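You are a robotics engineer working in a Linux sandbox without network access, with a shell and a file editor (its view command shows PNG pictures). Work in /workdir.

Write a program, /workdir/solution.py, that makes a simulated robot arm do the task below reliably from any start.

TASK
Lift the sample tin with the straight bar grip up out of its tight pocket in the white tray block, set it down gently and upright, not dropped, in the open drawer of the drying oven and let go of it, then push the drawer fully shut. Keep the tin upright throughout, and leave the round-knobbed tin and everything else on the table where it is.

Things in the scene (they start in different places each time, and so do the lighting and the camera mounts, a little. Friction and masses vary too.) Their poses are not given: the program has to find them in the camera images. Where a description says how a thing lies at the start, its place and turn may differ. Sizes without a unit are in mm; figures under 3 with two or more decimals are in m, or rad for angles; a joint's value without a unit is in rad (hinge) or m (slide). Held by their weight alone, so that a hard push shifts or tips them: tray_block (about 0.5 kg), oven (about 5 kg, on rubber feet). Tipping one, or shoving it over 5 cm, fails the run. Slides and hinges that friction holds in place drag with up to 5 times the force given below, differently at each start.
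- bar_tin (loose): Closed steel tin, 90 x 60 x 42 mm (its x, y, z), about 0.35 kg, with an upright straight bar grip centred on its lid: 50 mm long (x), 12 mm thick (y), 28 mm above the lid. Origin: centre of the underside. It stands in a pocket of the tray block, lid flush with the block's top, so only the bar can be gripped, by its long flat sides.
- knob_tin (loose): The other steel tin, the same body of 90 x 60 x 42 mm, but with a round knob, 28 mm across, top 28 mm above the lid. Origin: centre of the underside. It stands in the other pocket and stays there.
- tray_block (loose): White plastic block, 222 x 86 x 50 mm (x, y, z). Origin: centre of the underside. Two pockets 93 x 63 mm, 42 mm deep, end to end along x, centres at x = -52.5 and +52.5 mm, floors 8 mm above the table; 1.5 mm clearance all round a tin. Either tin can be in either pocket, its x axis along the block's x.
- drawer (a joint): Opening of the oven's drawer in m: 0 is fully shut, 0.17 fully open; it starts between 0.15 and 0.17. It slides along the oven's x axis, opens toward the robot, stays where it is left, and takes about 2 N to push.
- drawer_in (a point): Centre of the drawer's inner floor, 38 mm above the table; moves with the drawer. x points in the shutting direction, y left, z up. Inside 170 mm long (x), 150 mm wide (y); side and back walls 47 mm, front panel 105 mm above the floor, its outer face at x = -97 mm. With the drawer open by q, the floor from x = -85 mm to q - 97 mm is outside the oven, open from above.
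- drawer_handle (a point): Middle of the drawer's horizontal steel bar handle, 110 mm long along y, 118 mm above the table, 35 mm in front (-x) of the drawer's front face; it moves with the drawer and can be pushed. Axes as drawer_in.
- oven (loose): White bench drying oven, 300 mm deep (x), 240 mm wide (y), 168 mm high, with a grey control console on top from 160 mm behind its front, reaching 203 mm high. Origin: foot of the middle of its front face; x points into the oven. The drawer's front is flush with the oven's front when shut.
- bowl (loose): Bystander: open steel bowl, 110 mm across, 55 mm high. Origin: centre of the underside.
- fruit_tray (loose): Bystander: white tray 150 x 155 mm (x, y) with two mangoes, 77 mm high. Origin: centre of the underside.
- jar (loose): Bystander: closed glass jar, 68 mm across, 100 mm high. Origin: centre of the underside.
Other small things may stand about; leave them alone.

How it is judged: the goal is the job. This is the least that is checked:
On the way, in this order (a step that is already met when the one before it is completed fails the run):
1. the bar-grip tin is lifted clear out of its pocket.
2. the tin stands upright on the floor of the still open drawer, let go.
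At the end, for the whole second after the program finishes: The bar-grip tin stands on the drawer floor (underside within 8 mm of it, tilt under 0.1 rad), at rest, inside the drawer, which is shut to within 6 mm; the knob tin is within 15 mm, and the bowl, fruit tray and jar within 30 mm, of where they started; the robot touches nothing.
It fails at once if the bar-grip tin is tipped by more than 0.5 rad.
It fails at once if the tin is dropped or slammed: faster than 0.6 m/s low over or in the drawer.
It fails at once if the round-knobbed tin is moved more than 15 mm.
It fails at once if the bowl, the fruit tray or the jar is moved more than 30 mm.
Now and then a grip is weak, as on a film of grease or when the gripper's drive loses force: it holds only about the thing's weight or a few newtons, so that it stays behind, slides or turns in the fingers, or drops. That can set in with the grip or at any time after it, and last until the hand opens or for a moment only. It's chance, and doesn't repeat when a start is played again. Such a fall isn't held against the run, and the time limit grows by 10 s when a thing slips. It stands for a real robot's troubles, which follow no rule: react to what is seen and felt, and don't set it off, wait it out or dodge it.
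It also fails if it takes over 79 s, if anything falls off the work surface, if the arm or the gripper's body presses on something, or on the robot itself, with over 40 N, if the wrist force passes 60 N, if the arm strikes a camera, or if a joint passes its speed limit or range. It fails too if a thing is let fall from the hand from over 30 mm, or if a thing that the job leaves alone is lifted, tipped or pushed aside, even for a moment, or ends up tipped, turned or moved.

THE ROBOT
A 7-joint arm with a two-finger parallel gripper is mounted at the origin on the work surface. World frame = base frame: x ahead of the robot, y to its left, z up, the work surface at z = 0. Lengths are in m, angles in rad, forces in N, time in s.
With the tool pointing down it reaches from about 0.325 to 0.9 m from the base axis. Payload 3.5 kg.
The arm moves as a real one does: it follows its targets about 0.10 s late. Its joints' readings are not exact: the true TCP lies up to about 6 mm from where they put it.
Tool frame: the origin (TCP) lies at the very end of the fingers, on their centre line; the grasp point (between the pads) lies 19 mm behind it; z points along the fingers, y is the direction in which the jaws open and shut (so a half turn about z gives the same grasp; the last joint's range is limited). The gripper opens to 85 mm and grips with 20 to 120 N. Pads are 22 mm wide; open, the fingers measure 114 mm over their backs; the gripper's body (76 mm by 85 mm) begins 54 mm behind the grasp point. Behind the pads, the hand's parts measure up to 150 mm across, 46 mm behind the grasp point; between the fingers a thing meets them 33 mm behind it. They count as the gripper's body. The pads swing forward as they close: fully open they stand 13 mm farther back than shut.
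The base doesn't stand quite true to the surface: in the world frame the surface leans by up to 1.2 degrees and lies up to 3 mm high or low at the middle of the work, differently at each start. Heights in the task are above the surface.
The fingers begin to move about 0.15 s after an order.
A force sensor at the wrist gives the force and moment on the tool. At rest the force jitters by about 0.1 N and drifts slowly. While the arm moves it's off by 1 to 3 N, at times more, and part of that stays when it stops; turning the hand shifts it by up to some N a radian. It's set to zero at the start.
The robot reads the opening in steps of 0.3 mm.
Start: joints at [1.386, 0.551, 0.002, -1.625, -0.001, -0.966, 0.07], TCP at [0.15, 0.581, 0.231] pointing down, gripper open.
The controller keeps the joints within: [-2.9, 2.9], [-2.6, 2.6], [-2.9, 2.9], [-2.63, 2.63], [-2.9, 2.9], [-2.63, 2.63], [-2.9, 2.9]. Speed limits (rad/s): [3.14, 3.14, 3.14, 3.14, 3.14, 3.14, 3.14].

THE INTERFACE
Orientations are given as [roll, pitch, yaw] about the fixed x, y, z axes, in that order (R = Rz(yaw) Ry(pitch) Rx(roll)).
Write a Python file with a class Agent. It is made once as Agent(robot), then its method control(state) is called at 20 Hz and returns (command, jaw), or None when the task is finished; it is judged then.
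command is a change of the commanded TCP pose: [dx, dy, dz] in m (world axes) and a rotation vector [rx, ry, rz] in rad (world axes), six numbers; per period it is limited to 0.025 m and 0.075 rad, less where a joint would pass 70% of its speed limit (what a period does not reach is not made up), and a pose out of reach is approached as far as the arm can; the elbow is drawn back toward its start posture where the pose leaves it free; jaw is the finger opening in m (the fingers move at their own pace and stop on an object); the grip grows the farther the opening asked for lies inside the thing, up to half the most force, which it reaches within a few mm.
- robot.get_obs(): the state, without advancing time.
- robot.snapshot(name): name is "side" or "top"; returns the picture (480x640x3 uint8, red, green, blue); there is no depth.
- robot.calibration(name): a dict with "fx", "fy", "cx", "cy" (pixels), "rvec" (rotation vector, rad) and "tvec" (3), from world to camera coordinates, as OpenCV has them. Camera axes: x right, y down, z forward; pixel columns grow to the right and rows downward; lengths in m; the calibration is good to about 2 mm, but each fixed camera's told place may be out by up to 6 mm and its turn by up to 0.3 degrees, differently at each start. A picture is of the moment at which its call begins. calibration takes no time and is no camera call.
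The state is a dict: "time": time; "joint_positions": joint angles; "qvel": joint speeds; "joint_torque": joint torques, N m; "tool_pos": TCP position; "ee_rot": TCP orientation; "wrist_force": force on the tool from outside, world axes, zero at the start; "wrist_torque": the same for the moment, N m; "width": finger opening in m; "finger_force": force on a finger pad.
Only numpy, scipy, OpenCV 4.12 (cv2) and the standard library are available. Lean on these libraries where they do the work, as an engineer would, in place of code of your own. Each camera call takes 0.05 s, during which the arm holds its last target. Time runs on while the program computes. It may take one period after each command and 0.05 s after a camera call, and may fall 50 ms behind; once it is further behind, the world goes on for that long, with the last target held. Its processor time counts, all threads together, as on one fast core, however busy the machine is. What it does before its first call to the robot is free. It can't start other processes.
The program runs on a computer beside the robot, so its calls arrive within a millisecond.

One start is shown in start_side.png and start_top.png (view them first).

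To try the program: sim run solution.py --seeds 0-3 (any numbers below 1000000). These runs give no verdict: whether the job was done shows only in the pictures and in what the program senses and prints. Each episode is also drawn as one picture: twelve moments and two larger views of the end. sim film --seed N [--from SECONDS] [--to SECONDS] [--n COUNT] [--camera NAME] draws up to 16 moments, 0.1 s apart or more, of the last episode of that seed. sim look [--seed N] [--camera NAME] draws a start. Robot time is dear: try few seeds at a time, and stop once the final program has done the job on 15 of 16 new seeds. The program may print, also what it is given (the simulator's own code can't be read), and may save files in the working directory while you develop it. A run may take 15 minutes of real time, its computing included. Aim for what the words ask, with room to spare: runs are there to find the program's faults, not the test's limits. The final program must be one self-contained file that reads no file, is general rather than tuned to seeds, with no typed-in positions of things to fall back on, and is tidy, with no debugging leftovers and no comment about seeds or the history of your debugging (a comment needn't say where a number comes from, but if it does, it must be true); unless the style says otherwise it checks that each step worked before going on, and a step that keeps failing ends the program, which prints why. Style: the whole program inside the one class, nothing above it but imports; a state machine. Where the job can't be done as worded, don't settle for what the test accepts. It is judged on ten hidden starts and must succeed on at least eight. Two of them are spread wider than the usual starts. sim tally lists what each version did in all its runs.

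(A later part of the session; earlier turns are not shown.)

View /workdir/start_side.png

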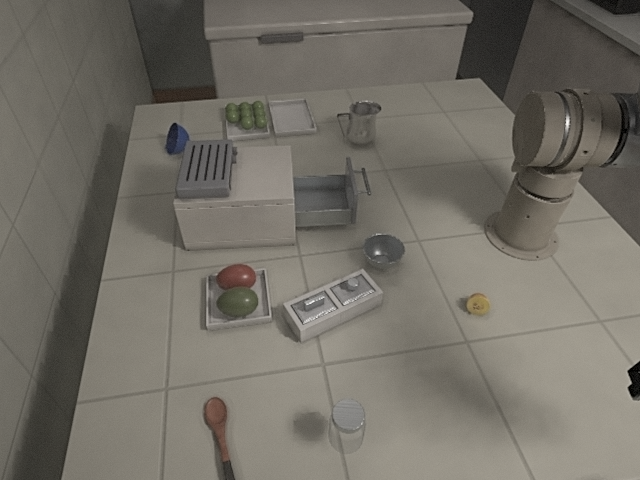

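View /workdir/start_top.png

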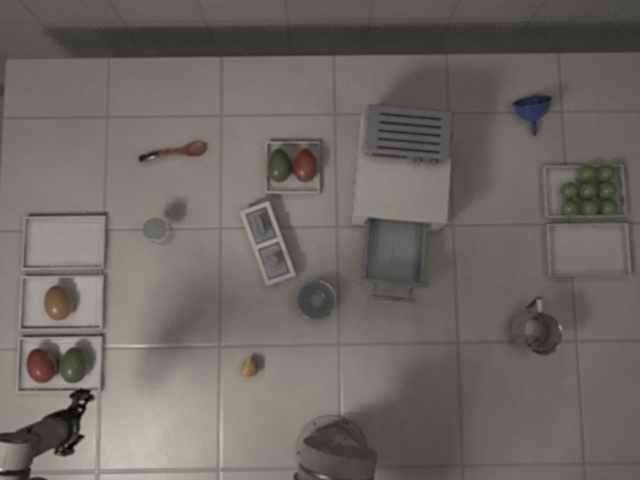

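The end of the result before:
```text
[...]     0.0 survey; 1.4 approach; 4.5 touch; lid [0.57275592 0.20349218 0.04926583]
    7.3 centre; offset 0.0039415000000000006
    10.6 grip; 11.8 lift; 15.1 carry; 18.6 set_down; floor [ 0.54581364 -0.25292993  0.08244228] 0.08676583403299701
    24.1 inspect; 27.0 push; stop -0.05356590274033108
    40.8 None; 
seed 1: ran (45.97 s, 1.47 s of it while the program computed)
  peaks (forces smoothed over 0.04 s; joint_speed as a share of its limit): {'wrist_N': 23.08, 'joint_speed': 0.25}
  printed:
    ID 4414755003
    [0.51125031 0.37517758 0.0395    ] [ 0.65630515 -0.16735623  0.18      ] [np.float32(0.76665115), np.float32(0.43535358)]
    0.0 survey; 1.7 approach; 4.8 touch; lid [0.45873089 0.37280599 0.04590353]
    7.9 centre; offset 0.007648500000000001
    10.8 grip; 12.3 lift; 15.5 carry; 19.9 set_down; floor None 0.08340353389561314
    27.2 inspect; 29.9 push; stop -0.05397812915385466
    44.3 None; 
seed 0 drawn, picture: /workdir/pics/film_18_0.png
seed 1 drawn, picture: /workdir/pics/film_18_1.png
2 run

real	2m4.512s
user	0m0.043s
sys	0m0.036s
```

```bash
cd /workdir; cat > show.py <<'E'
import pickle,sys,numpy as np
np.set_printoptions(precision=1,suppress=True,linewidth=220,floatmode='fixed')
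L=pickle.load(open('logs/%s.pk'%sys.argv[1],'rb'))['log'];a,b=float(sys.argv[2]),float(sys.argv[3]);k=int(sys.argv[4])
for s,o,p,tr,j,y in L[::k]:
    if a<=o['time']<=b: print('%.2f %-8s'%(o['time'],s),o['tool_pos']*1e3,'e',(o['tool_pos']-p)*1e3,'tr',tr*1e3,'F',o['wrist_force'],'T',o['wrist_torque']*1e2,'w %.1f/%.1f ff %.0f'%(o['width']*1e3,j*1e3,o['finger_force']))
E
python3 show.py 4414204545 3.5 24 2
```

```bash
cd /workdir; python3 show.py 4414755003 7 27 3
```

View /workdir/pics/film_18_0.png

View /workdir/pics/film_18_1.png

```text
3.50 approach [575.8 208.1 190.9] e [ 2.9  4.4 31.7] tr [0.0 0.0 0.0] F [ 1.2 -0.1  0.7] T [-1.3 -0.5 -0.8] w 55.9/56.0 ff 0
3.60 approach [575.1 207.8 171.8] e [ 2.2  4.1 36.0] tr [0.0 0.0 0.0] F [-0.2 -0.5 -0.8] T [-3.6  0.9 -1.1] w 55.9/56.0 ff 0
3.70 approach [574.7 207.6 148.6] e [ 1.8  3.9 33.8] tr [0.0 0.0 0.0] F [ 0.6 -1.4  0.6] T [-1.6 -1.0 -0.6] w 55.9/56.0 ff 0
3.80 approach [574.1 207.2 125.4] e [ 1.1  3.5 25.2] tr [0.0 0.0 0.0] F [ 1.2 -1.3  0.3] T [-2.6 -1.0 -0.7] w 55.9/56.0 ff 0
3.90 approach [573.2 207.1 106.8] e [ 0.3  3.4 11.8] tr [0.0 0.0 0.0] F [ 0.9 -1.2 -1.8] T [-1.8 -0.7 -1.1] w 55.9/56.0 ff 0
4.00 approach [572.8 206.9  96.8] e [-0.2  3.3  1.8] tr [0.0 0.0 0.0] F [-0.2 -0.2 -1.2] T [-0.7  1.5 -0.9] w 55.9/56.0 ff 0
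4.10 approach [574.3 206.6  96.5] e [1.4 3.0 1.5] tr [0.0 0.0 0.0] F [ 0.8 -0.9  0.0] T [-1.8 -1.4 -0.8] w 55.9/56.0 ff 0
4.20 approach [575.2 206.7  97.6] e [2.2 3.0 2.6] tr [-0.4 -0.6 -0.5] F [ 0.8 -0.8  0.2] T [-1.5 -0.6 -1.4] w 55.9/56.0 ff 0
4.30 approach [575.0 206.7  97.7] e [2.1 3.0 2.7] tr [-1.3 -1.8 -1.6] F [ 0.8 -0.5  0.3] T [-1.1 -1.5 -1.4] w 55.9/56.0 ff 0
4.40 approach [573.9 205.4  96.4] e [1.0 1.7 1.4] tr [-1.8 -2.7 -2.3] F [ 0.1 -0.5 -0.1] T [-3.2 -0.7 -0.3] w 55.9/56.0 ff 0
4.50 touch    [573.1 203.8  95.1] e [0.2 0.2 0.5] tr [-1.9 -2.8 -2.5] F [ 0.7 -0.7 -0.2] T [-2.5 -0.8 -1.1] w 55.9/56.0 ff 0
4.60 touch    [572.9 203.3  94.4] e [-0.0 -0.4  3.0] tr [-1.9 -2.8 -2.5] F [ 0.7 -0.7  0.1] T [-2.7 -0.7 -1.5] w 55.9/56.0 ff 0
4.70 touch    [573.3 203.6  93.2] e [ 0.4 -0.0  7.6] tr [-1.9 -2.8 -2.5] F [ 0.3 -1.0  0.5] T [-1.8 -0.1 -0.8] w 55.9/56.0 ff 0
4.80 touch    [573.5 203.9  89.0] e [ 0.6  0.2 10.5] tr [-1.9 -2.8 -2.5] F [ 0.3 -1.0  0.0] T [-2.4 -1.0 -0.9] w 55.9/56.0 ff 0
4.90 touch    [572.9 203.7  81.6] e [ 0.0  0.0 10.2] tr [-1.9 -2.8 -2.5] F [ 1.0 -1.2  0.5] T [-1.2 -0.9 -0.3] w 55.9/56.0 ff 0
5.00 touch    [572.5 203.5  73.6] e [-0.4 -0.2  8.0] tr [-1.9 -2.8 -2.5] F [ 1.1 -1.2 -0.1] T [-2.0 -1.6 -0.9] w 55.9/56.0 ff 0
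5.10 touch    [572.3 203.4  66.9] e [-0.6 -0.3  4.4] tr [-1.9 -2.8 -2.5] F [-0.2 -0.6 -0.9] T [-1.9 -0.3 -1.1] w 55.9/56.0 ff 0
5.20 touch    [572.2 203.3  62.5] e [-0.7 -0.4  0.5] tr [-1.9 -2.8 -2.5] F [ 0.5 -1.4 -0.5] T [-2.7 -0.2 -1.0] w 55.9/56.0 ff 0
5.30 touch    [572.4 203.3  61.2] e [-0.5 -0.4 -0.8] tr [-1.9 -2.8 -2.5] F [ 0.6 -0.8 -0.2] T [-2.1 -0.3 -1.0] w 55.9/56.0 ff 0
5.40 touch    [572.7 203.4  61.1] e [-0.3 -0.3 -0.3] tr [-1.9 -2.8 -2.5] F [ 0.4 -0.5 -0.2] T [-2.2 -1.2 -0.8] w 55.9/56.0 ff 0
5.50 touch    [572.8 203.5  61.2] e [-0.1 -0.2  1.0] tr [-1.9 -2.8 -2.5] F [ 0.4 -0.9  0.2] T [-2.3 -0.1 -0.7] w 55.9/56.0 ff 0
5.60 touch    [572.8 203.6  60.4] e [-0.1 -0.1  1.4] tr [-1.9 -2.8 -2.5] F [ 0.4 -0.8  0.0] T [-2.4 -0.6 -0.4] w 55.9/56.0 ff 0
5.70 touch    [573.1 203.6  59.8] e [ 0.2 -0.0  2.0] tr [-1.9 -2.8 -2.5] F [ 0.6 -0.9  0.3] T [-2.7 -1.4 -0.5] w 55.9/56.0 ff 0
5.80 touch    [572.9 203.6  58.3] e [ 0.0 -0.1  1.7] tr [-1.9 -2.8 -2.5] F [ 0.8 -0.8  0.1] T [-1.8 -0.8 -0.5] w 55.9/56.0 ff 0
5.90 touch    [572.8 203.5  56.8] e [-0.1 -0.2  1.4] tr [-1.9 -2.8 -2.5] F [ 0.7 -1.1  0.3] T [-2.0 -1.1 -0.6] w 55.9/56.0 ff 0
6.00 touch    [572.7 203.5  55.5] e [-0.2 -0.2  1.3] tr [-1.9 -2.8 -2.5] F [ 1.0 -0.5  0.4] T [-2.6 -1.6 -0.2] w 55.9/56.0 ff 0
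6.10 touch    [572.7 203.5  54.3] e [-0.2 -0.2  1.3] tr [-1.9 -2.8 -2.5] F [ 0.7 -0.3  0.1] T [-1.0 -0.7 -0.1] w 55.9/56.0 ff 0
6.20 touch    [572.7 203.5  53.0] e [-0.2 -0.2  1.2] tr [-1.9 -2.8 -2.5] F [ 0.6 -0.7  0.2] T [-2.7 -2.0 -1.6] w 55.9/56.0 ff 0
6.30 touch    [572.7 203.5  51.8] e [-0.2 -0.2  1.2] tr [-1.9 -2.8 -2.5] F [ 0.4 -1.0  0.0] T [-1.8 -1.6 -1.0] w 55.9/56.0 ff 0
6.40 touch    [572.7 203.5  50.6] e [-0.2 -0.2  1.2] tr [-1.9 -2.8 -2.5] F [ 0.6 -0.7 -0.1] T [-1.9 -0.9 -1.4] w 55.9/56.0 ff 0
6.50 touch    [572.7 203.5  49.4] e [-0.2 -0.2  1.2] tr [-1.9 -2.8 -2.5] F [ 0.3 -0.7  0.0] T [-2.3 -1.1 -0.9] w 55.9/56.0 ff 0
6.60 touch    [572.8 203.5  49.2] e [-0.1 -0.2 -1.2] tr [-1.9 -2.8 -2.5] F [-2.6 -0.9 13.1] T [35.1 65.0 10.0] w 55.9/56.0 ff 7
6.70 touch    [572.8 203.5  49.2] e [-0.2 -0.2 -5.4] tr [-1.9 -2.8 -2.5] F [-1.8 -0.8  9.4] T [25.3 54.1  8.0] w 55.9/56.0 ff 5
6.80 touch    [572.3 203.3  50.8] e [-0.6 -0.3 -6.0] tr [-1.9 -2.8 -2.5] F [ 0.0 -1.0 -0.7] T [-2.4  1.5 -0.2] w 55.9/56.0 ff 0
6.90 touch    [572.9 203.5  55.1] e [ 0.0 -0.2 -1.7] tr [-1.9 -2.8 -2.5] F [ 0.4 -0.6  1.2] T [-1.0 -2.1 -0.9] w 55.9/56.0 ff 0
7.00 touch    [573.2 203.6  56.5] e [ 0.3 -0.1 -0.3] tr [-1.9 -2.8 -2.5] F [ 0.5 -0.5  0.1] T [-2.6 -0.4 -1.0] w 55.9/56.0 ff 0
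7.10 touch    [572.8 203.6  56.1] e [-0.1 -0.1 -0.6] tr [-1.9 -2.8 -2.3] F [ 0.5 -0.5 -0.0] T [-2.7 -0.6 -0.9] w 55.9/56.0 ff 0
7.20 touch    [572.6 203.5  56.0] e [-0.3 -0.2 -0.8] tr [-1.8 -2.7 -2.0] F [ 0.5 -0.5 -0.0] T [-2.0 -0.1 -0.7] w 55.9/56.0 ff 0
7.30 touch    [572.7 203.5  56.3] e [-0.3 -0.2 -0.5] tr [-1.7 -2.6 -1.8] F [ 0.5 -0.6 -0.2] T [-2.3 -0.6 -1.9] w 55.9/56.0 ff 0
7.40 centre   [572.8 203.6  56.7] e [-0.1 -0.1 -0.0] tr [-1.7 -2.6 -1.8] F [ 0.5 -0.6  0.1] T [-2.4 -1.0 -2.0] w 55.9/56.0 ff 0
7.50 centre   [572.9 203.6  57.0] e [-0.1 -0.1  0.2] tr [-1.7 -2.6 -1.8] F [ 0.7 -0.8 -0.1] T [-2.8 -1.3 -0.6] w 55.9/56.0 ff 0
7.60 centre   [572.7 203.6  56.9] e [-0.2 -0.1  0.2] tr [-1.7 -2.6 -1.8] F [ 0.7 -0.7 -0.2] T [-3.0 -1.5 -1.1] w 55.9/54.4 ff 0
7.70 centre   [572.7 203.6  56.9] e [-0.3 -0.1  0.1] tr [-1.7 -2.6 -1.8] F [ 0.7 -0.7 -0.2] T [-2.0 -0.9 -1.6] w 55.9/52.8 ff 0
7.80 centre   [572.8 203.6  56.9] e [-0.2 -0.1  0.2] tr [-1.7 -2.6 -1.8] F [ 0.8 -0.5 -0.2] T [-2.6 -1.5 -1.3] w 54.3/51.2 ff 0
7.90 centre   [572.8 203.6  56.9] e [-0.1 -0.1  0.2] tr [-1.7 -2.6 -1.8] F [ 0.7 -0.5 -0.1] T [-2.7 -1.8 -1.2] w 52.9/49.6 ff 0
8.00 centre   [572.9 203.6  56.9] e [-0.0 -0.0  0.2] tr [-1.7 -2.6 -1.8] F [ 0.7 -0.6 -0.2] T [-2.0 -1.4 -0.7] w 51.2/48.0 ff 0
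8.10 centre   [572.9 203.6  56.9] e [-0.0 -0.0  0.2] tr [-1.7 -2.6 -1.8] F [ 0.9 -0.5 -0.1] T [-1.8 -1.5 -0.7] w 49.5/46.4 ff 0
8.20 centre   [572.9 203.7  56.9] e [-0.0 -0.0  0.2] tr [-1.7 -2.6 -1.8] F [ 0.8 -0.7 -0.2] T [-3.3 -1.1 -1.2] w 48.2/44.8 ff 0
8.30 centre   [572.9 203.7  56.9] e [ 0.0 -0.0  0.2] tr [-1.7 -2.6 -1.8] F [ 0.8 -0.6 -0.2] T [-3.1 -1.6 -1.3] w 46.5/43.2 ff 0
8.40 centre   [572.9 203.7  56.9] e [ 0.0 -0.0  0.2] tr [-1.7 -2.6 -1.8] F [ 0.8 -0.7 -0.2] T [-2.8 -1.3 -0.9] w 44.8/41.6 ff 0
8.50 centre   [572.9 203.7  56.9] e [ 0.0 -0.0  0.2] tr [-1.7 -2.6 -1.8] F [ 0.8 -0.6 -0.2] T [-3.0 -2.0 -0.8] w 43.1/40.0 ff 0
8.60 centre   [572.9 203.7  56.9] e [ 0.0 -0.0  0.2] tr [-1.7 -2.6 -1.8] F [ 0.8 -0.7 -0.1] T [-2.1 -1.4 -0.9] w 41.8/38.4 ff 0
8.70 centre   [572.9 203.7  56.9] e [ 0.0 -0.0  0.2] tr [-1.7 -2.6 -1.8] F [ 0.8 -0.7 -0.2] T [-2.5 -1.2 -1.2] w 40.1/36.8 ff 0
8.80 centre   [573.0 203.7  56.9] e [ 0.0 -0.0  0.2] tr [-1.7 -2.6 -1.8] F [ 0.8 -0.7 -0.1] T [-2.9 -3.0 -1.4] w 38.4/35.2 ff 0
8.90 centre   [572.9 203.7  56.9] e [ 0.0 -0.0  0.2] tr [-1.7 -2.6 -1.8] F [ 0.7 -0.7 -0.2] T [-1.8 -2.4 -0.7] w 36.7/33.6 ff 0
9.00 centre   [572.9 203.7  56.9] e [ 0.0 -0.0  0.2] tr [-1.7 -2.6 -1.8] F [ 0.7 -0.7 -0.2] T [-1.6 -2.2 -0.5] w 35.4/32.0 ff 0
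9.10 centre   [573.0 203.7  56.9] e [ 0.0 -0.0  0.2] tr [-1.7 -2.6 -1.8] F [ 0.7 -0.6 -0.1] T [-3.2 -1.0 -0.5] w 33.7/30.4 ff 0
9.20 centre   [573.0 203.7  56.9] e [ 0.0 -0.0  0.2] tr [-1.7 -2.6 -1.8] F [ 0.7 -0.7 -0.2] T [-2.4 -2.0 -1.0] w 32.0/28.8 ff 0
9.30 centre   [573.0 203.7  56.9] e [ 0.0 -0.0  0.2] tr [-1.7 -2.6 -1.8] F [ 0.7 -0.7 -0.1] T [-1.7 -1.6 -1.2] w 30.3/27.2 ff 0
9.40 centre   [573.0 203.7  56.9] e [ 0.0 -0.0  0.2] tr [-1.7 -2.6 -1.8] F [ 0.8 -0.7 -0.1] T [-2.5 -0.9 -0.9] w 29.0/25.6 ff 0
9.50 centre   [572.9 203.7  56.9] e [ 0.0 -0.0  0.2] tr [-1.7 -2.6 -1.8] F [ 0.7 -0.7 -0.2] T [-2.2 -1.9 -1.9] w 27.3/24.0 ff 0
9.60 centre   [573.0 203.7  56.9] e [ 0.0 -0.0  0.2] tr [-1.7 -2.6 -1.8] F [ 0.8 -0.7 -0.0] T [-2.2 -1.7 -0.6] w 25.6/22.4 ff 0
9.70 centre   [572.9 203.7  56.9] e [ 0.0 -0.0  0.2] tr [-1.7 -2.6 -1.8] F [ 0.7 -0.7 -0.1] T [-1.6 -1.8 -0.1] w 23.9/20.8 ff 0
9.80 centre   [573.0 203.7  56.9] e [ 0.0 -0.0  0.2] tr [-1.7 -2.6 -1.8] F [ 0.7 -0.7 -0.1] T [-2.5 -1.5 -0.9] w 22.6/19.2 ff 0
9.90 centre   [573.0 203.3  57.0] e [ 0.0 -0.3  0.2] tr [-1.7 -2.6 -1.8] F [ 0.5 -1.2  0.2] T [-11.2  -0.5  -1.4] w 20.9/17.6 ff 0
10.00 centre   [573.0 203.2  57.0] e [ 0.1 -1.5  0.3] tr [-1.7 -2.6 -1.8] F [ 0.5 -1.6  0.6] T [-20.3   1.9  -0.6] w 19.2/21.9 ff 0
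10.10 centre   [573.0 203.2  57.1] e [ 0.2 -3.4  0.3] tr [-1.7 -2.6 -1.8] F [ 0.7 -3.0  1.1] T [-45.6  -2.5  -0.6] w 17.5/21.9 ff 1
10.20 centre   [572.7 205.0  56.9] e [-0.1 -2.6  0.1] tr [-1.7 -2.6 -1.8] F [ 0.1 -0.6 -0.6] T [-3.8  2.3 -1.1] w 21.9/21.9 ff 0
10.30 centre   [572.7 206.5  57.1] e [-0.1 -1.1  0.3] tr [-1.7 -2.6 -1.8] F [ 0.6 -3.0 -1.6] T [-36.3  -0.4  -0.1] w 21.9/21.9 ff 1
10.40 centre   [572.7 207.1  57.1] e [-0.1 -0.6  0.3] tr [-1.7 -2.6 -1.8] F [ 0.3 -2.7 -1.2] T [-38.2   1.3   0.6] w 21.9/21.9 ff 1
10.50 centre   [572.7 207.1  57.1] e [-0.1 -0.5  0.3] tr [-1.7 -2.5 -1.8] F [ 0.3 -3.1 -0.9] T [-43.5   4.7   0.2] w 21.9/21.9 ff 1
10.60 grip     [572.8 207.3  57.0] e [-0.0 -0.3  0.3] tr [-1.7 -2.4 -1.9] F [ 0.5 -3.2 -0.5] T [-44.2   4.0   0.0] w 21.9/20.4 ff 1
10.70 grip     [572.8 207.6  57.0] e [0.0 0.0 0.2] tr [-1.7 -2.4 -1.9] F [ 0.4 -3.4  0.5] T [-48.3   7.3   0.5] w 21.9/17.4 ff 1
10.80 grip     [572.9 207.7  57.1] e [0.1 0.1 0.3] tr [-1.7 -2.4 -1.9] F [-0.3 -3.5  1.0] T [-49.9  12.0   0.7] w 20.6/14.4 ff 1
10.90 grip     [573.1 208.0  57.1] e [0.3 0.3 0.4] tr [-1.7 -2.4 -1.9] F [ 0.7 -3.4  2.3] T [-54.5   0.9   1.6] w 17.5/11.4 ff 1
11.00 grip     [573.1 208.2  57.1] e [0.3 0.5 0.3] tr [-1.7 -2.4 -1.9] F [ 1.1 -3.3  2.0] T [-53.8  -8.0   1.7] w 14.5/8.4 ff 1
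11.10 grip     [573.0 208.1  57.1] e [0.2 0.5 0.4] tr [-1.7 -2.4 -1.9] F [ 0.0 -4.4  3.7] T [-51.6   5.0  21.2] w 11.8/5.4 ff 21
11.20 grip     [573.2 208.2  57.2] e [0.4 0.6 0.5] tr [-1.7 -2.4 -1.9] F [-0.2 -3.7  4.9] T [-45.3   6.5  15.9] w 10.8/2.4 ff 59
11.30 grip     [573.2 208.2  57.2] e [0.4 0.6 0.5] tr [-1.7 -2.4 -1.9] F [-0.9 -3.8  6.9] T [-44.4  19.0  15.9] w 10.8/0.0 ff 59
11.40 grip     [573.2 208.2  57.2] e [0.4 0.6 0.5] tr [-1.7 -2.4 -1.9] F [-1.4 -3.8  8.2] T [-42.2  29.7  17.9] w 10.8/0.0 ff 59
11.50 grip     [573.2 208.2  57.2] e [0.4 0.6 0.5] tr [-1.7 -2.4 -1.9] F [-1.7 -3.7  8.3] T [-41.8  34.2  17.2] w 10.8/0.0 ff 59
11.60 grip     [573.2 208.2  57.2] e [0.4 0.6 0.5] tr [-1.7 -2.4 -1.9] F [-1.8 -3.7  9.2] T [-40.4  34.4  17.0] w 10.8/0.0 ff 59
11.70 grip     [573.2 208.2  57.2] e [0.4 0.6 0.5] tr [-1.7 -2.4 -1.9] F [-1.8 -3.7  9.2] T [-40.3  36.9  16.5] w 10.8/0.0 ff 59
11.80 grip     [573.2 208.2  57.2] e [0.4 0.6 0.5] tr [-1.7 -2.4 -1.9] F [-1.6 -3.6  9.2] T [-41.1  33.7  16.0] w 10.8/0.0 ff 59
11.90 lift     [573.2 208.2  57.2] e [0.4 0.6 0.2] tr [-1.7 -2.4 -1.9] F [-1.5 -3.7  9.0] T [-40.7  32.5  17.4] w 10.8/0.0 ff 59
12.00 lift     [573.2 208.2  57.2] e [ 0.4  0.6 -0.7] tr [-1.7 -2.4 -1.9] F [-1.2 -3.7  7.4] T [-44.0  25.4  16.4] w 10.8/0.0 ff 59
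12.10 lift     [573.2 208.3  57.3] e [ 0.4  0.6 -2.1] tr [-1.7 -2.4 -1.9] F [ 0.2 -3.9  1.3] T [-52.7   2.1  16.0] w 10.8/0.0 ff 58
12.20 lift     [572.6 208.5  57.5] e [-0.2  0.9 -3.8] tr [-1.7 -2.4 -1.9] F [ 0.9 -2.5 -4.4] T [-34.7 -10.1   5.0] w 10.8/0.0 ff 58
12.30 lift     [572.4 208.8  59.3] e [-0.4  1.1 -4.4] tr [-1.7 -2.4 -1.9] F [ 1.1 -1.3 -4.9] T [-19.4 -22.2   5.1] w 10.8/0.0 ff 58
12.40 lift     [572.4 208.7  62.0] e [-0.4  1.0 -4.6] tr [-1.7 -2.4 -1.9] F [ 1.0 -0.6 -4.9] T [ -5.8 -25.8   3.8] w 10.8/0.0 ff 58
12.50 lift     [572.4 208.5  65.1] e [-0.4  0.9 -4.8] tr [-1.7 -2.4 -1.9] F [ 1.6 -0.0 -4.6] T [  1.3 -26.0   0.8] w 10.8/0.0 ff 58
12.60 lift     [572.5 208.3  68.3] e [-0.3  0.7 -5.0] tr [-1.7 -2.4 -1.9] F [ 1.5  0.0 -4.1] T [  0.9 -19.6   0.8] w 10.8/0.0 ff 58
12.70 lift     [572.5 208.1  71.8] e [-0.3  0.5 -5.3] tr [-1.7 -2.4 -1.9] F [ 1.0 -1.2 -4.4] T [ -0.7 -14.7   0.8] w 10.8/0.0 ff 58
12.80 lift     [572.5 208.0  75.4] e [-0.3  0.4 -5.4] tr [-1.7 -2.4 -1.9] F [ 0.8 -0.3 -4.4] T [  0.4 -11.6   0.7] w 10.8/0.0 ff 58
12.90 lift     [572.6 207.8  79.2] e [-0.2  0.2 -5.4] tr [-1.7 -2.4 -1.9] F [ 0.7 -0.7 -4.5] T [-1.6 -6.5  0.2] w 10.8/0.0 ff 58
13.00 lift     [572.6 207.7  83.1] e [-0.2  0.1 -5.3] tr [-1.7 -2.4 -1.9] F [ 0.8 -1.2 -4.1] T [-0.6 -4.2  0.2] w 10.8/0.0 ff 58
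13.10 lift     [572.7 207.7  86.9] e [-0.1  0.1 -5.1] tr [-1.7 -2.4 -1.9] F [ 0.8  0.0 -4.4] T [ 3.2 -1.8 -0.1] w 10.8/0.0 ff 58
13.20 lift     [572.8 207.7  90.6] e [-0.0  0.1 -4.8] tr [-1.7 -2.4 -1.9] F [ 0.5 -0.6 -3.8] T [-0.5 -1.7 -0.7] w 10.8/0.0 ff 58
13.30 lift     [572.8 207.7  94.0] e [-0.0  0.1 -4.4] tr [-1.7 -2.4 -1.9] F [ 1.0 -0.9 -4.6] T [-2.6 -0.9 -1.7] w 10.8/0.0 ff 58
13.40 lift     [572.8 207.7  97.2] e [ 0.0  0.1 -3.8] tr [-1.7 -2.4 -1.9] F [ 0.6 -0.6 -4.2] T [-2.0  0.8 -0.1] w 10.8/0.0 ff 58
13.50 lift     [572.8 207.8 100.0] e [ 0.0  0.1 -3.2] tr [-1.7 -2.4 -1.9] F [ 0.2 -0.4 -4.3] T [-1.0 -0.4 -0.1] w 10.8/0.0 ff 58
13.60 lift     [572.8 207.8 102.4] e [ 0.0  0.2 -2.5] tr [-1.7 -2.4 -1.9] F [ 0.5 -0.6 -4.5] T [-1.5 -2.3 -0.6] w 10.8/0.0 ff 58
13.70 lift     [572.8 207.8 104.3] e [ 0.0  0.2 -1.8] tr [-1.7 -2.4 -1.9] F [ 0.6 -0.8 -4.3] T [-3.1 -1.0 -0.6] w 10.8/0.0 ff 58
13.80 lift     [572.8 207.8 105.7] e [ 0.0  0.2 -1.0] tr [-1.7 -2.4 -1.9] F [ 0.5 -1.0 -3.9] T [-1.6 -1.9 -1.1] w 10.8/0.0 ff 58
13.90 lift     [572.8 207.8 106.5] e [ 0.0  0.2 -1.2] tr [-1.7 -2.4 -1.9] F [ 0.4 -0.7 -4.0] T [-1.0 -1.4 -1.9] w 10.8/0.0 ff 58
14.00 lift     [572.6 207.8 106.9] e [-0.2  0.1 -7.6] tr [-1.7 -2.4 -1.9] F [ 0.6 -0.3 -4.1] T [-0.4 -3.8 -0.8] w 10.8/0.0 ff 58
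14.10 lift     [571.7 207.4 110.2] e [ -1.1  -0.2 -16.6] tr [-1.7 -2.4 -1.9] F [ 0.1 -0.3 -4.5] T [-2.3  0.8 -0.9] w 10.8/0.0 ff 58
14.20 lift     [572.0 207.5 120.5] e [ -0.8  -0.1 -21.0] tr [-1.7 -2.4 -1.9] F [ 0.4 -0.4 -4.9] T [-1.7 -0.0 -1.4] w 10.8/0.0 ff 58
14.30 lift     [573.0 207.8 135.6] e [  0.2   0.1 -19.8] tr [-1.7 -2.4 -1.9] F [ 0.7 -0.1 -4.0] T [-2.4 -2.1 -1.3] w 10.8/0.0 ff 58
14.40 lift     [573.6 208.0 150.9] e [  0.8   0.4 -14.3] tr [-1.7 -2.4 -1.9] F [ 1.1 -1.8 -3.9] T [-2.4 -2.1 -0.4] w 10.8/0.0 ff 58
14.50 lift     [573.8 208.1 163.0] e [ 1.0  0.5 -5.8] tr [-1.7 -2.4 -1.9] F [ 0.9 -0.0 -2.7] T [-2.2 -0.4 -0.9] w 10.8/0.0 ff 58
14.60 lift     [573.8 208.1 169.0] e [1.0 0.5 0.3] tr [-1.7 -2.4 -1.9] F [ 0.6 -0.5 -3.3] T [-2.9 -2.0 -1.5] w 10.8/0.0 ff 58
14.70 lift     [572.9 207.9 169.0] e [0.1 0.3 0.3] tr [-1.7 -2.4 -1.9] F [ 0.6 -0.6 -4.8] T [-2.2  0.6 -0.7] w 10.8/0.0 ff 58
14.80 lift     [572.8 207.9 168.8] e [0.0 0.2 0.0] tr [-1.7 -2.4 -1.9] F [ 0.9 -0.6 -4.0] T [-0.2 -5.4 -0.3] w 10.8/0.0 ff 58
14.90 lift     [572.7 207.7 168.5] e [-0.1  0.1 -0.2] tr [-1.7 -2.4 -1.9] F [ 0.4 -0.8 -4.4] T [-2.6 -0.3 -0.5] w 10.8/0.0 ff 58
15.00 lift     [572.8 207.8 168.6] e [-0.0  0.2 -0.1] tr [-1.7 -2.4 -1.9] F [ 0.5 -0.7 -4.2] T [-1.7 -0.4 -0.3] w 10.8/0.0 ff 58
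15.10 carry    [572.8 207.8 168.5] e [-0.1  2.1 -0.2] tr [-1.7 -2.4 -1.9] F [ 0.6 -0.6 -4.2] T [-2.1 -1.2 -0.4] w 10.8/0.0 ff 58
15.20 carry    [573.0 207.4 168.5] e [-0.1  7.4 -0.2] tr [-1.7 -2.4 -1.9] F [ 0.8 -0.3 -4.0] T [ 4.8 -5.0 -0.9] w 10.8/0.0 ff 58
15.30 carry    [572.6 203.7 168.2] e [-0.7 13.1 -0.6] tr [-1.7 -2.4 -1.9] F [ 0.1 -0.2 -4.4] T [ 3.5  0.0 -0.9] w 10.8/0.0 ff 58
15.40 carry    [573.0 196.1 168.3] e [-0.7 18.4 -0.5] tr [-1.7 -2.4 -1.9] F [ 0.6 -0.0 -3.5] T [ 8.5 -1.3 -1.1] w 10.8/0.0 ff 58
15.50 carry    [573.5 183.9 168.7] e [-0.6 22.0 -0.1] tr [-1.7 -2.4 -1.9] F [ 0.8 -0.6 -3.2] T [ 3.0 -1.4 -1.5] w 10.8/0.0 ff 58
15.60 carry    [574.1 169.0 168.9] e [-0.6 25.6  0.1] tr [-1.7 -2.4 -1.9] F [ 1.5 -0.8 -3.9] T [ 3.7 -1.5 -0.7] w 10.8/0.0 ff 58
15.70 carry    [574.6 151.5 169.0] e [-0.7 28.7  0.2] tr [-1.7 -2.4 -1.9] F [ 0.8 -0.2 -3.9] T [ 3.0 -2.4 -0.3] w 10.8/0.0 ff 58
15.80 carry    [575.3 131.7 169.0] e [-0.7 31.0  0.2] tr [-1.7 -2.4 -1.9] F [ 1.0  0.4 -3.9] T [ 1.5 -1.5 -1.3] w 10.8/0.0 ff 58
15.90 carry    [575.9 110.2 169.0] e [-0.8 32.5  0.3] tr [-1.7 -2.4 -1.9] F [ 1.3 -0.2 -4.5] T [ 0.5 -1.5 -0.4] w 10.8/0.0 ff 58
16.00 carry    [576.6  87.4 169.1] e [-0.8 33.1  0.3] tr [-1.7 -2.4 -1.9] F [ 0.3 -0.5 -2.9] T [ 0.3 -1.5 -1.1] w 10.8/0.0 ff 58
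16.10 carry    [577.3  64.0 169.1] e [-0.8 32.8  0.4] tr [-1.7 -2.4 -1.9] F [ 1.3 -0.8 -4.2] T [-1.4 -1.2 -0.8] w 10.8/0.0 ff 58
16.20 carry    [577.9  40.7 169.2] e [-0.9 31.6  0.4] tr [-1.7 -2.4 -1.9] F [ 0.4 -1.5 -5.1] T [-2.0 -0.8 -0.6] w 10.8/0.0 ff 58
16.30 carry    [578.5  18.0 169.2] e [-0.9 29.5  0.5] tr [-1.7 -2.4 -1.9] F [ 1.0 -1.9 -4.4] T [-3.8 -3.7 -1.1] w 10.8/0.0 ff 58
16.40 carry    [578.7  -3.5 169.5] e [-1.3 26.4  0.7] tr [-1.7 -2.4 -1.9] F [-1.2 -2.0 -3.3] T [-4.4  3.1 -0.9] w 10.8/0.0 ff 58
16.50 carry    [579.5 -23.1 169.5] e [-0.9 22.7  0.8] tr [-1.7 -2.4 -1.9] F [ 0.8 -1.0 -3.6] T [-5.3 -3.2 -1.9] w 10.8/0.0 ff 58
16.60 carry    [579.9 -40.1 169.5] e [-0.9 18.4  0.7] tr [-1.7 -2.4 -1.9] F [-0.0 -1.7 -4.1] T [-6.9 -0.9 -0.6] w 10.8/0.0 ff 58
16.70 carry    [580.5 -53.8 169.2] e [-0.6 14.2  0.4] tr [-1.7 -2.4 -1.9] F [-0.1 -0.4 -4.3] T [-5.4 -1.7 -0.4] w 10.8/0.0 ff 58
16.80 carry    [580.8 -64.5 168.9] e [-0.4  9.2  0.2] tr [-1.7 -2.4 -1.9] F [ 1.0 -0.9 -4.1] T [-6.8 -2.1 -1.3] w 10.8/0.0 ff 58
16.90 carry    [581.0 -71.8 168.9] e [-0.4  3.8  0.1] tr [-1.7 -2.4 -1.9] F [ 1.5 -1.3 -4.0] T [-8.0 -1.9 -0.9] w 10.8/0.0 ff 58
17.00 carry    [581.0 -75.3 168.9] e [0.3 3.3 0.1] tr [-1.7 -2.4 -1.9] F [ 0.5 -1.7 -4.1] T [-10.2  -1.7  -1.6] w 10.8/0.0 ff 58
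17.10 carry    [581.3 -75.8 168.7] e [ 2.3 11.7 -0.1] tr [-1.7 -2.4 -1.9] F [ 1.0  0.2 -3.7] T [ 9.3 -2.3 -0.4] w 10.8/0.0 ff 58
17.20 carry    [580.5 -81.3 168.5] e [ 4.4 20.2 -0.3] tr [-1.7 -2.4 -1.9] F [ 1.4 -0.1 -4.6] T [10.9 -7.3 -0.8] w 10.8/0.0 ff 58
17.30 carry    [577.5 -94.0 168.6] e [ 5.0 25.8 -0.2] tr [-1.7 -2.4 -1.9] F [-0.5  0.4 -4.1] T [ 6.7 -1.4 -0.9] w 10.8/0.0 ff 58
17.40 carry    [ 574.1 -111.3  168.8] e [ 5.9 29.8 -0.0] tr [-1.7 -2.4 -1.9] F [ 0.1 -0.1 -4.6] T [ 4.0 -3.2 -0.9] w 10.8/0.0 ff 58
17.50 carry    [ 570.0 -131.7  168.8] e [ 6.4 32.2  0.1] tr [-1.7 -2.4 -1.9] F [ 1.0  0.4 -4.2] T [ 0.9 -5.0 -0.8] w 10.8/0.0 ff 58
17.60 carry    [ 565.0 -154.1  168.8] e [ 5.9 32.6  0.0] tr [-1.7 -2.4 -1.9] F [ 0.4  0.4 -6.0] T [ 1.5  1.0 -0.6] w 10.8/0.0 ff 58
17.70 carry    [ 560.7 -177.4  169.3] e [ 5.8 30.6  0.6] tr [-1.7 -2.4 -1.9] F [-1.0 -1.0 -4.0] T [-2.1 -1.7 -1.4] w 10.8/0.0 ff 58
17.80 carry    [ 556.0 -199.8  169.3] e [ 4.8 26.5  0.5] tr [-1.7 -2.4 -1.9] F [ 1.1 -1.6 -3.0] T [-5.3 -0.2 -1.2] w 10.8/0.0 ff 58
17.90 carry    [ 551.8 -219.7  169.2] e [ 3.4 20.6  0.4] tr [-1.7 -2.4 -1.9] F [ 0.8 -0.2 -4.6] T [-6.9 -0.1 -1.9] w 10.8/0.0 ff 58
18.00 carry    [ 548.4 -236.0  169.1] e [ 1.7 13.2  0.3] tr [-1.7 -2.4 -1.9] F [-0.6 -0.8 -4.6] T [-10.3   1.2  -0.4] w 10.8/0.0 ff 58
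18.10 carry    [ 546.4 -246.7  168.9] e [0.4 5.4 0.2] tr [-1.7 -2.4 -1.9] F [-0.3 -1.9 -4.1] T [-11.3   0.5  -1.2] w 10.8/0.0 ff 58
18.20 carry    [ 545.7 -251.6  168.8] e [-0.3  0.6 -0.0] tr [-1.7 -2.4 -1.9] F [ 0.1 -2.1 -4.6] T [-10.9   1.2  -0.9] w 10.8/0.0 ff 58
18.30 carry    [ 546.0 -251.5  168.7] e [-0.0  0.6 -0.0] tr [-1.7 -2.4 -1.9] F [ 0.9 -1.0 -4.0] T [-2.3 -0.4 -2.0] w 10.8/0.0 ff 58
18.40 carry    [ 546.4 -251.0  168.6] e [ 0.4  1.2 -0.2] tr [-1.7 -2.7 -1.9] F [ 0.7 -0.9 -4.2] T [-1.4 -1.9 -1.0] w 10.8/0.0 ff 58
18.50 carry    [ 546.4 -251.2  168.7] e [ 0.4  1.0 -0.1] tr [-1.9 -3.1 -1.8] F [ 0.6 -1.1 -4.0] T [-2.0 -2.4 -0.9] w 10.8/0.0 ff 58
18.60 carry    [ 546.2 -251.7  168.5] e [ 0.2  0.5 -0.2] tr [-2.0 -3.3 -1.7] F [ 0.2 -0.7 -4.1] T [-1.4 -1.5 -1.3] w 10.8/0.0 ff 58
18.70 set_down [ 545.9 -252.4  168.6] e [-0.1 -0.3  2.4] tr [-2.0 -3.3 -1.7] F [ 0.6 -1.0 -4.2] T [-2.3  0.9 -0.3] w 10.8/0.0 ff 58
18.80 set_down [ 546.1 -252.9  168.4] e [ 0.1 -0.7  9.5] tr [-2.0 -3.3 -1.7] F [ 0.2 -0.3 -3.5] T [ 0.1  2.6 -1.0] w 10.8/0.0 ff 58
18.90 set_down [ 547.0 -253.3  164.3] e [ 1.0 -1.2 15.7] tr [-2.0 -3.3 -1.7] F [ 1.2 -0.9 -3.0] T [-3.0 -5.6 -1.9] w 10.8/0.0 ff 58
19.00 set_down [ 546.2 -253.0  154.2] e [ 0.2 -0.8 17.2] tr [-2.0 -3.3 -1.7] F [ 0.2 -1.8 -4.0] T [-1.3 -0.2 -0.7] w 10.8/0.0 ff 58
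19.10 set_down [ 545.6 -252.8  141.9] e [-0.4 -0.6 15.3] tr [-2.0 -3.3 -1.7] F [ 0.2 -1.1 -3.9] T [-0.2 -0.9 -1.5] w 10.8/0.0 ff 58
19.20 set_down [ 545.3 -252.8  130.3] e [-0.7 -0.6 11.0] tr [-2.0 -3.3 -1.7] F [-0.2 -1.0 -3.6] T [-0.4 -1.0 -0.9] w 10.8/0.0 ff 58
19.30 set_down [ 545.1 -252.7  121.5] e [-0.9 -0.6  4.7] tr [-2.0 -3.3 -1.7] F [-0.2 -0.9 -4.6] T [-1.2 -1.8 -0.3] w 10.8/0.0 ff 58
19.40 set_down [ 545.1 -252.7  117.0] e [-0.9 -0.6  0.2] tr [-2.0 -3.3 -1.7] F [ 0.4 -1.2 -5.4] T [-1.8 -0.5 -1.7] w 10.8/0.0 ff 58
19.50 set_down [ 545.7 -253.0  116.9] e [-0.3 -0.8  0.1] tr [-2.0 -3.3 -1.7] F [ 0.6 -0.8 -3.8] T [-1.3 -0.6 -1.2] w 10.8/0.0 ff 58
19.60 set_down [ 545.9 -252.9  116.9] e [-0.1 -0.8  1.7] tr [-2.0 -3.3 -1.7] F [ 0.7 -0.5 -4.2] T [ 0.3  1.5 -0.3] w 10.8/0.0 ff 58
19.70 set_down [ 546.2 -253.0  116.8] e [ 0.2 -0.8  3.0] tr [-2.0 -3.3 -1.7] F [ 0.8 -0.8 -3.9] T [-0.7 -2.8 -0.8] w 10.8/0.0 ff 58
19.80 set_down [ 546.3 -252.9  115.5] e [ 0.2 -0.8  3.3] tr [-2.0 -3.3 -1.7] F [ 0.4 -0.7 -3.8] T [-1.2 -1.8 -0.4] w 10.8/0.0 ff 58
19.90 set_down [ 545.9 -252.7  113.5] e [-0.1 -0.6  2.8] tr [-2.0 -3.3 -1.7] F [-0.0 -1.0 -4.0] T [-0.4 -1.3 -1.2] w 10.8/0.0 ff 58
20.00 set_down [ 545.8 -252.7  111.7] e [-0.2 -0.5  2.5] tr [-2.0 -3.3 -1.7] F [ 0.8 -0.7 -4.0] T [-0.8 -1.2 -1.3] w 10.8/0.0 ff 58
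20.10 set_down [ 545.8 -252.8  110.2] e [-0.2 -0.6  2.4] tr [-2.0 -3.3 -1.7] F [ 0.8 -1.1 -4.0] T [-0.4 -1.0 -0.9] w 10.8/0.0 ff 58
20.20 set_down [ 545.8 -252.8  108.7] e [-0.2 -0.7  2.4] tr [-2.0 -3.3 -1.7] F [ 0.6 -0.9 -3.7] T [-1.2 -1.3 -0.7] w 10.8/0.0 ff 58
20.30 set_down [ 545.8 -252.8  107.1] e [-0.2 -0.7  2.4] tr [-2.0 -3.3 -1.7] F [ 0.6 -0.7 -3.9] T [-2.0 -2.0 -0.4] w 10.8/0.0 ff 58
20.40 set_down [ 545.8 -252.8  105.6] e [-0.2 -0.7  2.4] tr [-2.0 -3.3 -1.7] F [ 0.6 -1.0 -3.8] T [-1.6 -1.9 -1.5] w 10.8/0.0 ff 58
20.50 set_down [ 545.8 -252.8  104.1] e [-0.2 -0.7  2.4] tr [-2.0 -3.3 -1.7] F [ 0.6 -1.1 -4.1] T [-1.5 -2.5 -0.9] w 10.8/0.0 ff 58
20.60 set_down [ 545.8 -252.9  102.6] e [-0.2 -0.7  2.4] tr [-2.0 -3.3 -1.7] F [ 1.1 -0.9 -4.1] T [-2.0 -2.0 -0.6] w 10.8/0.0 ff 58
20.70 set_down [ 545.8 -252.9  101.1] e [-0.2 -0.7  2.4] tr [-2.0 -3.3 -1.7] F [ 1.0 -0.8 -4.3] T [-1.8 -1.8 -0.6] w 10.8/0.0 ff 58
20.80 set_down [ 545.8 -252.9   99.6] e [-0.2 -0.7  2.4] tr [-2.0 -3.3 -1.7] F [ 0.5 -1.0 -3.7] T [-0.7 -1.4 -1.0] w 10.8/0.0 ff 58
20.90 set_down [ 545.8 -252.9   98.1] e [-0.2 -0.7  2.4] tr [-2.0 -3.3 -1.7] F [ 0.5 -0.9 -4.3] T [-2.3 -0.6 -1.3] w 10.8/0.0 ff 58
21.00 set_down [ 545.8 -252.9   96.6] e [-0.2 -0.7  2.4] tr [-2.0 -3.3 -1.7] F [ 0.3 -1.0 -3.9] T [-1.9 -0.5 -1.0] w 10.8/0.0 ff 58
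21.10 set_down [ 545.8 -252.9   95.1] e [-0.2 -0.7  2.4] tr [-2.0 -3.3 -1.7] F [ 0.8 -0.8 -3.8] T [-1.1 -0.9 -0.7] w 10.8/0.0 ff 58
21.20 set_down [ 545.8 -252.9   93.6] e [-0.2 -0.7  2.4] tr [-2.0 -3.3 -1.7] F [ 0.6 -0.9 -3.5] T [-0.6 -1.6 -1.4] w 10.8/0.0 ff 58
21.30 set_down [ 545.8 -252.9   92.1] e [-0.2 -0.7  2.4] tr [-2.0 -3.3 -1.7] F [ 0.4 -0.3 -4.0] T [-1.2 -1.4 -1.0] w 10.8/0.0 ff 58
21.40 set_down [ 545.8 -252.9   90.6] e [-0.2 -0.7  2.4] tr [-2.0 -3.3 -1.7] F [ 0.6 -0.4 -3.8] T [-0.9 -1.7 -0.0] w 10.8/0.0 ff 58
21.50 set_down [ 545.8 -252.9   89.1] e [-0.2 -0.7  2.4] tr [-2.0 -3.3 -1.7] F [ 0.5 -0.6 -4.2] T [-0.9 -2.2 -0.6] w 10.8/0.0 ff 58
21.60 set_down [ 545.8 -252.9   87.6] e [-0.2 -0.7  2.4] tr [-2.0 -3.3 -1.7] F [ 0.8 -0.6 -4.0] T [-1.0 -2.4 -1.0] w 10.8/0.0 ff 58
21.70 set_down [ 545.8 -252.9   86.1] e [-0.2 -0.7  2.4] tr [-2.0 -3.3 -1.7] F [ 0.4 -0.9 -4.0] T [-1.7 -0.8 -1.7] w 10.8/0.0 ff 58
21.80 set_down [ 545.8 -252.9   84.6] e [-0.2 -0.7  2.4] tr [-2.0 -3.3 -1.7] F [ 0.8 -0.5 -4.0] T [-0.4 -1.4 -1.3] w 10.8/0.0 ff 58
21.90 set_down [ 545.8 -252.9   83.1] e [-0.2 -0.7  2.4] tr [-2.0 -3.3 -1.7] F [ 0.6 -0.8 -3.7] T [-1.3 -0.9 -1.4] w 10.8/0.0 ff 58
22.00 set_down [ 545.8 -253.1   82.3] e [-0.2 -1.0  1.6] tr [-2.0 -3.3 -1.7] F [-0.5  0.4  4.7] T [47.2 17.0  2.1] w 10.8/0.0 ff 59
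22.10 set_down [ 546.0 -253.3   82.2] e [-0.0 -1.1  1.5] tr [-2.0 -3.3 -1.7] F [-1.3  0.3  8.8] T [57.9 29.1  3.8] w 10.8/0.0 ff 60
22.20 set_down [ 546.0 -253.3   82.2] e [-0.0 -1.1  1.5] tr [-2.0 -3.3 -1.7] F [-1.4  0.5  8.8] T [59.6 33.8  3.2] w 10.8/0.0 ff 60
22.30 set_down [ 546.0 -253.3   82.2] e [-0.0 -1.1  1.5] tr [-2.0 -3.3 -1.7] F [-1.4  0.5  8.9] T [57.9 33.2  2.8] w 10.8/45.0 ff 60
22.40 set_down [ 546.0 -253.3   82.2] e [-0.0 -1.1  1.5] tr [-2.0 -3.3 -1.7] F [-1.4  0.5  9.0] T [59.1 32.6  2.8] w 10.8/45.0 ff 60
22.50 set_down [ 546.2 -253.2   81.3] e [ 0.2 -1.0  0.5] tr [-2.0 -3.3 -1.7] F [ 0.4 -0.8  0.0] T [-1.8 -0.5 -0.2] w 24.3/45.0 ff 0
22.60 set_down [ 546.1 -253.1   81.2] e [ 0.1 -1.0  0.5] tr [-2.0 -3.3 -1.7] F [ 0.4 -0.8  0.3] T [-2.0 -1.3 -1.8] w 39.1/45.0 ff 0
22.70 set_down [ 546.0 -253.2   81.2] e [-0.0 -1.0  0.4] tr [-2.0 -3.3 -1.7] F [ 0.6 -0.8  0.1] T [-2.7 -0.9 -1.3] w 44.8/45.0 ff 0
22.80 set_down [ 546.0 -253.1   81.1] e [-0.0 -0.9  0.3] tr [-2.0 -3.3 -1.7] F [ 0.6 -0.8 -0.1] T [-1.5 -1.2 -1.1] w 45.2/45.0 ff 0
22.90 set_down [ 546.0 -253.0   81.0] e [-0.0 -0.8  0.3] tr [-2.0 -3.3 -1.7] F [ 0.7 -0.7  0.1] T [-2.0 -0.7 -1.0] w 45.2/45.0 ff 0
23.00 set_down [ 546.0 -252.9   81.0] e [-0.1 -0.8  0.2] tr [-2.0 -3.3 -1.7] F [ 0.6 -0.8  0.1] T [-2.0 -1.8 -0.4] w 45.2/45.0 ff 0
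23.10 set_down [ 546.0 -252.9   81.0] e [-0.1 -0.8 -3.0] tr [-2.0 -3.3 -1.7] F [ 0.6 -0.8  0.1] T [-2.6 -0.2 -0.9] w 45.2/45.0 ff 0
23.20 set_down [ 545.2 -252.5   81.3] e [ -0.9  -0.4 -12.1] tr [-2.0 -3.3 -1.7] F [ 0.1 -0.7 -0.5] T [-2.6 -1.8 -0.5] w 45.2/45.0 ff 0
23.30 set_down [ 543.8 -251.9   87.1] e [ -2.2   0.2 -21.1] tr [-2.0 -3.3 -1.7] F [ 0.3 -0.8 -0.3] T [-2.0 -0.0 -1.3] w 45.2/45.0 ff 0
23.40 set_down [ 544.9 -252.4  100.7] e [ -1.1  -0.2 -26.6] tr [-2.0 -3.3 -1.7] F [ 0.6 -0.9 -0.3] T [-2.8 -2.5 -0.8] w 45.2/45.0 ff 0
23.50 set_down [ 545.6 -252.7  119.1] e [ -0.4  -0.5 -29.9] tr [-2.0 -3.3 -1.7] F [ 0.1  0.7 -1.2] T [-3.8 -0.5 -0.4] w 45.2/45.0 ff 0
23.60 set_down [ 545.7 -252.8  140.2] e [ -0.3  -0.7 -31.5] tr [-2.0 -3.3 -1.7] F [ 1.7 -0.9 -0.1] T [-2.8 -1.0 -0.9] w 45.2/45.0 ff 0
23.70 set_down [ 545.7 -253.0  162.9] e [ -0.3  -0.9 -30.5] tr [-2.0 -3.3 -1.7] F [-1.4 -0.6 -0.1] T [-1.9 -0.8 -1.5] w 45.2/45.0 ff 0
23.80 set_down [ 545.8 -253.2  185.6] e [ -0.2  -1.1 -26.9] tr [-2.0 -3.3 -1.7] F [ 1.8  0.0 -0.4] T [-2.6 -0.5 -1.0] w 45.2/45.0 ff 0
23.90 set_down [ 545.9 -253.2  206.4] e [ -0.1  -1.1 -21.0] tr [-2.0 -3.3 -1.7] F [ 1.2 -0.6  0.0] T [-2.4 -0.4 -1.4] w 45.2/45.0 ff 0
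24.00 set_down [ 546.0 -253.3  223.5] e [ -0.1  -1.2 -13.3] tr [-2.0 -3.3 -1.7] F [ 0.2 -1.2  0.6] T [-2.8  0.3 -1.3] w 45.2/45.0 ff 0
```

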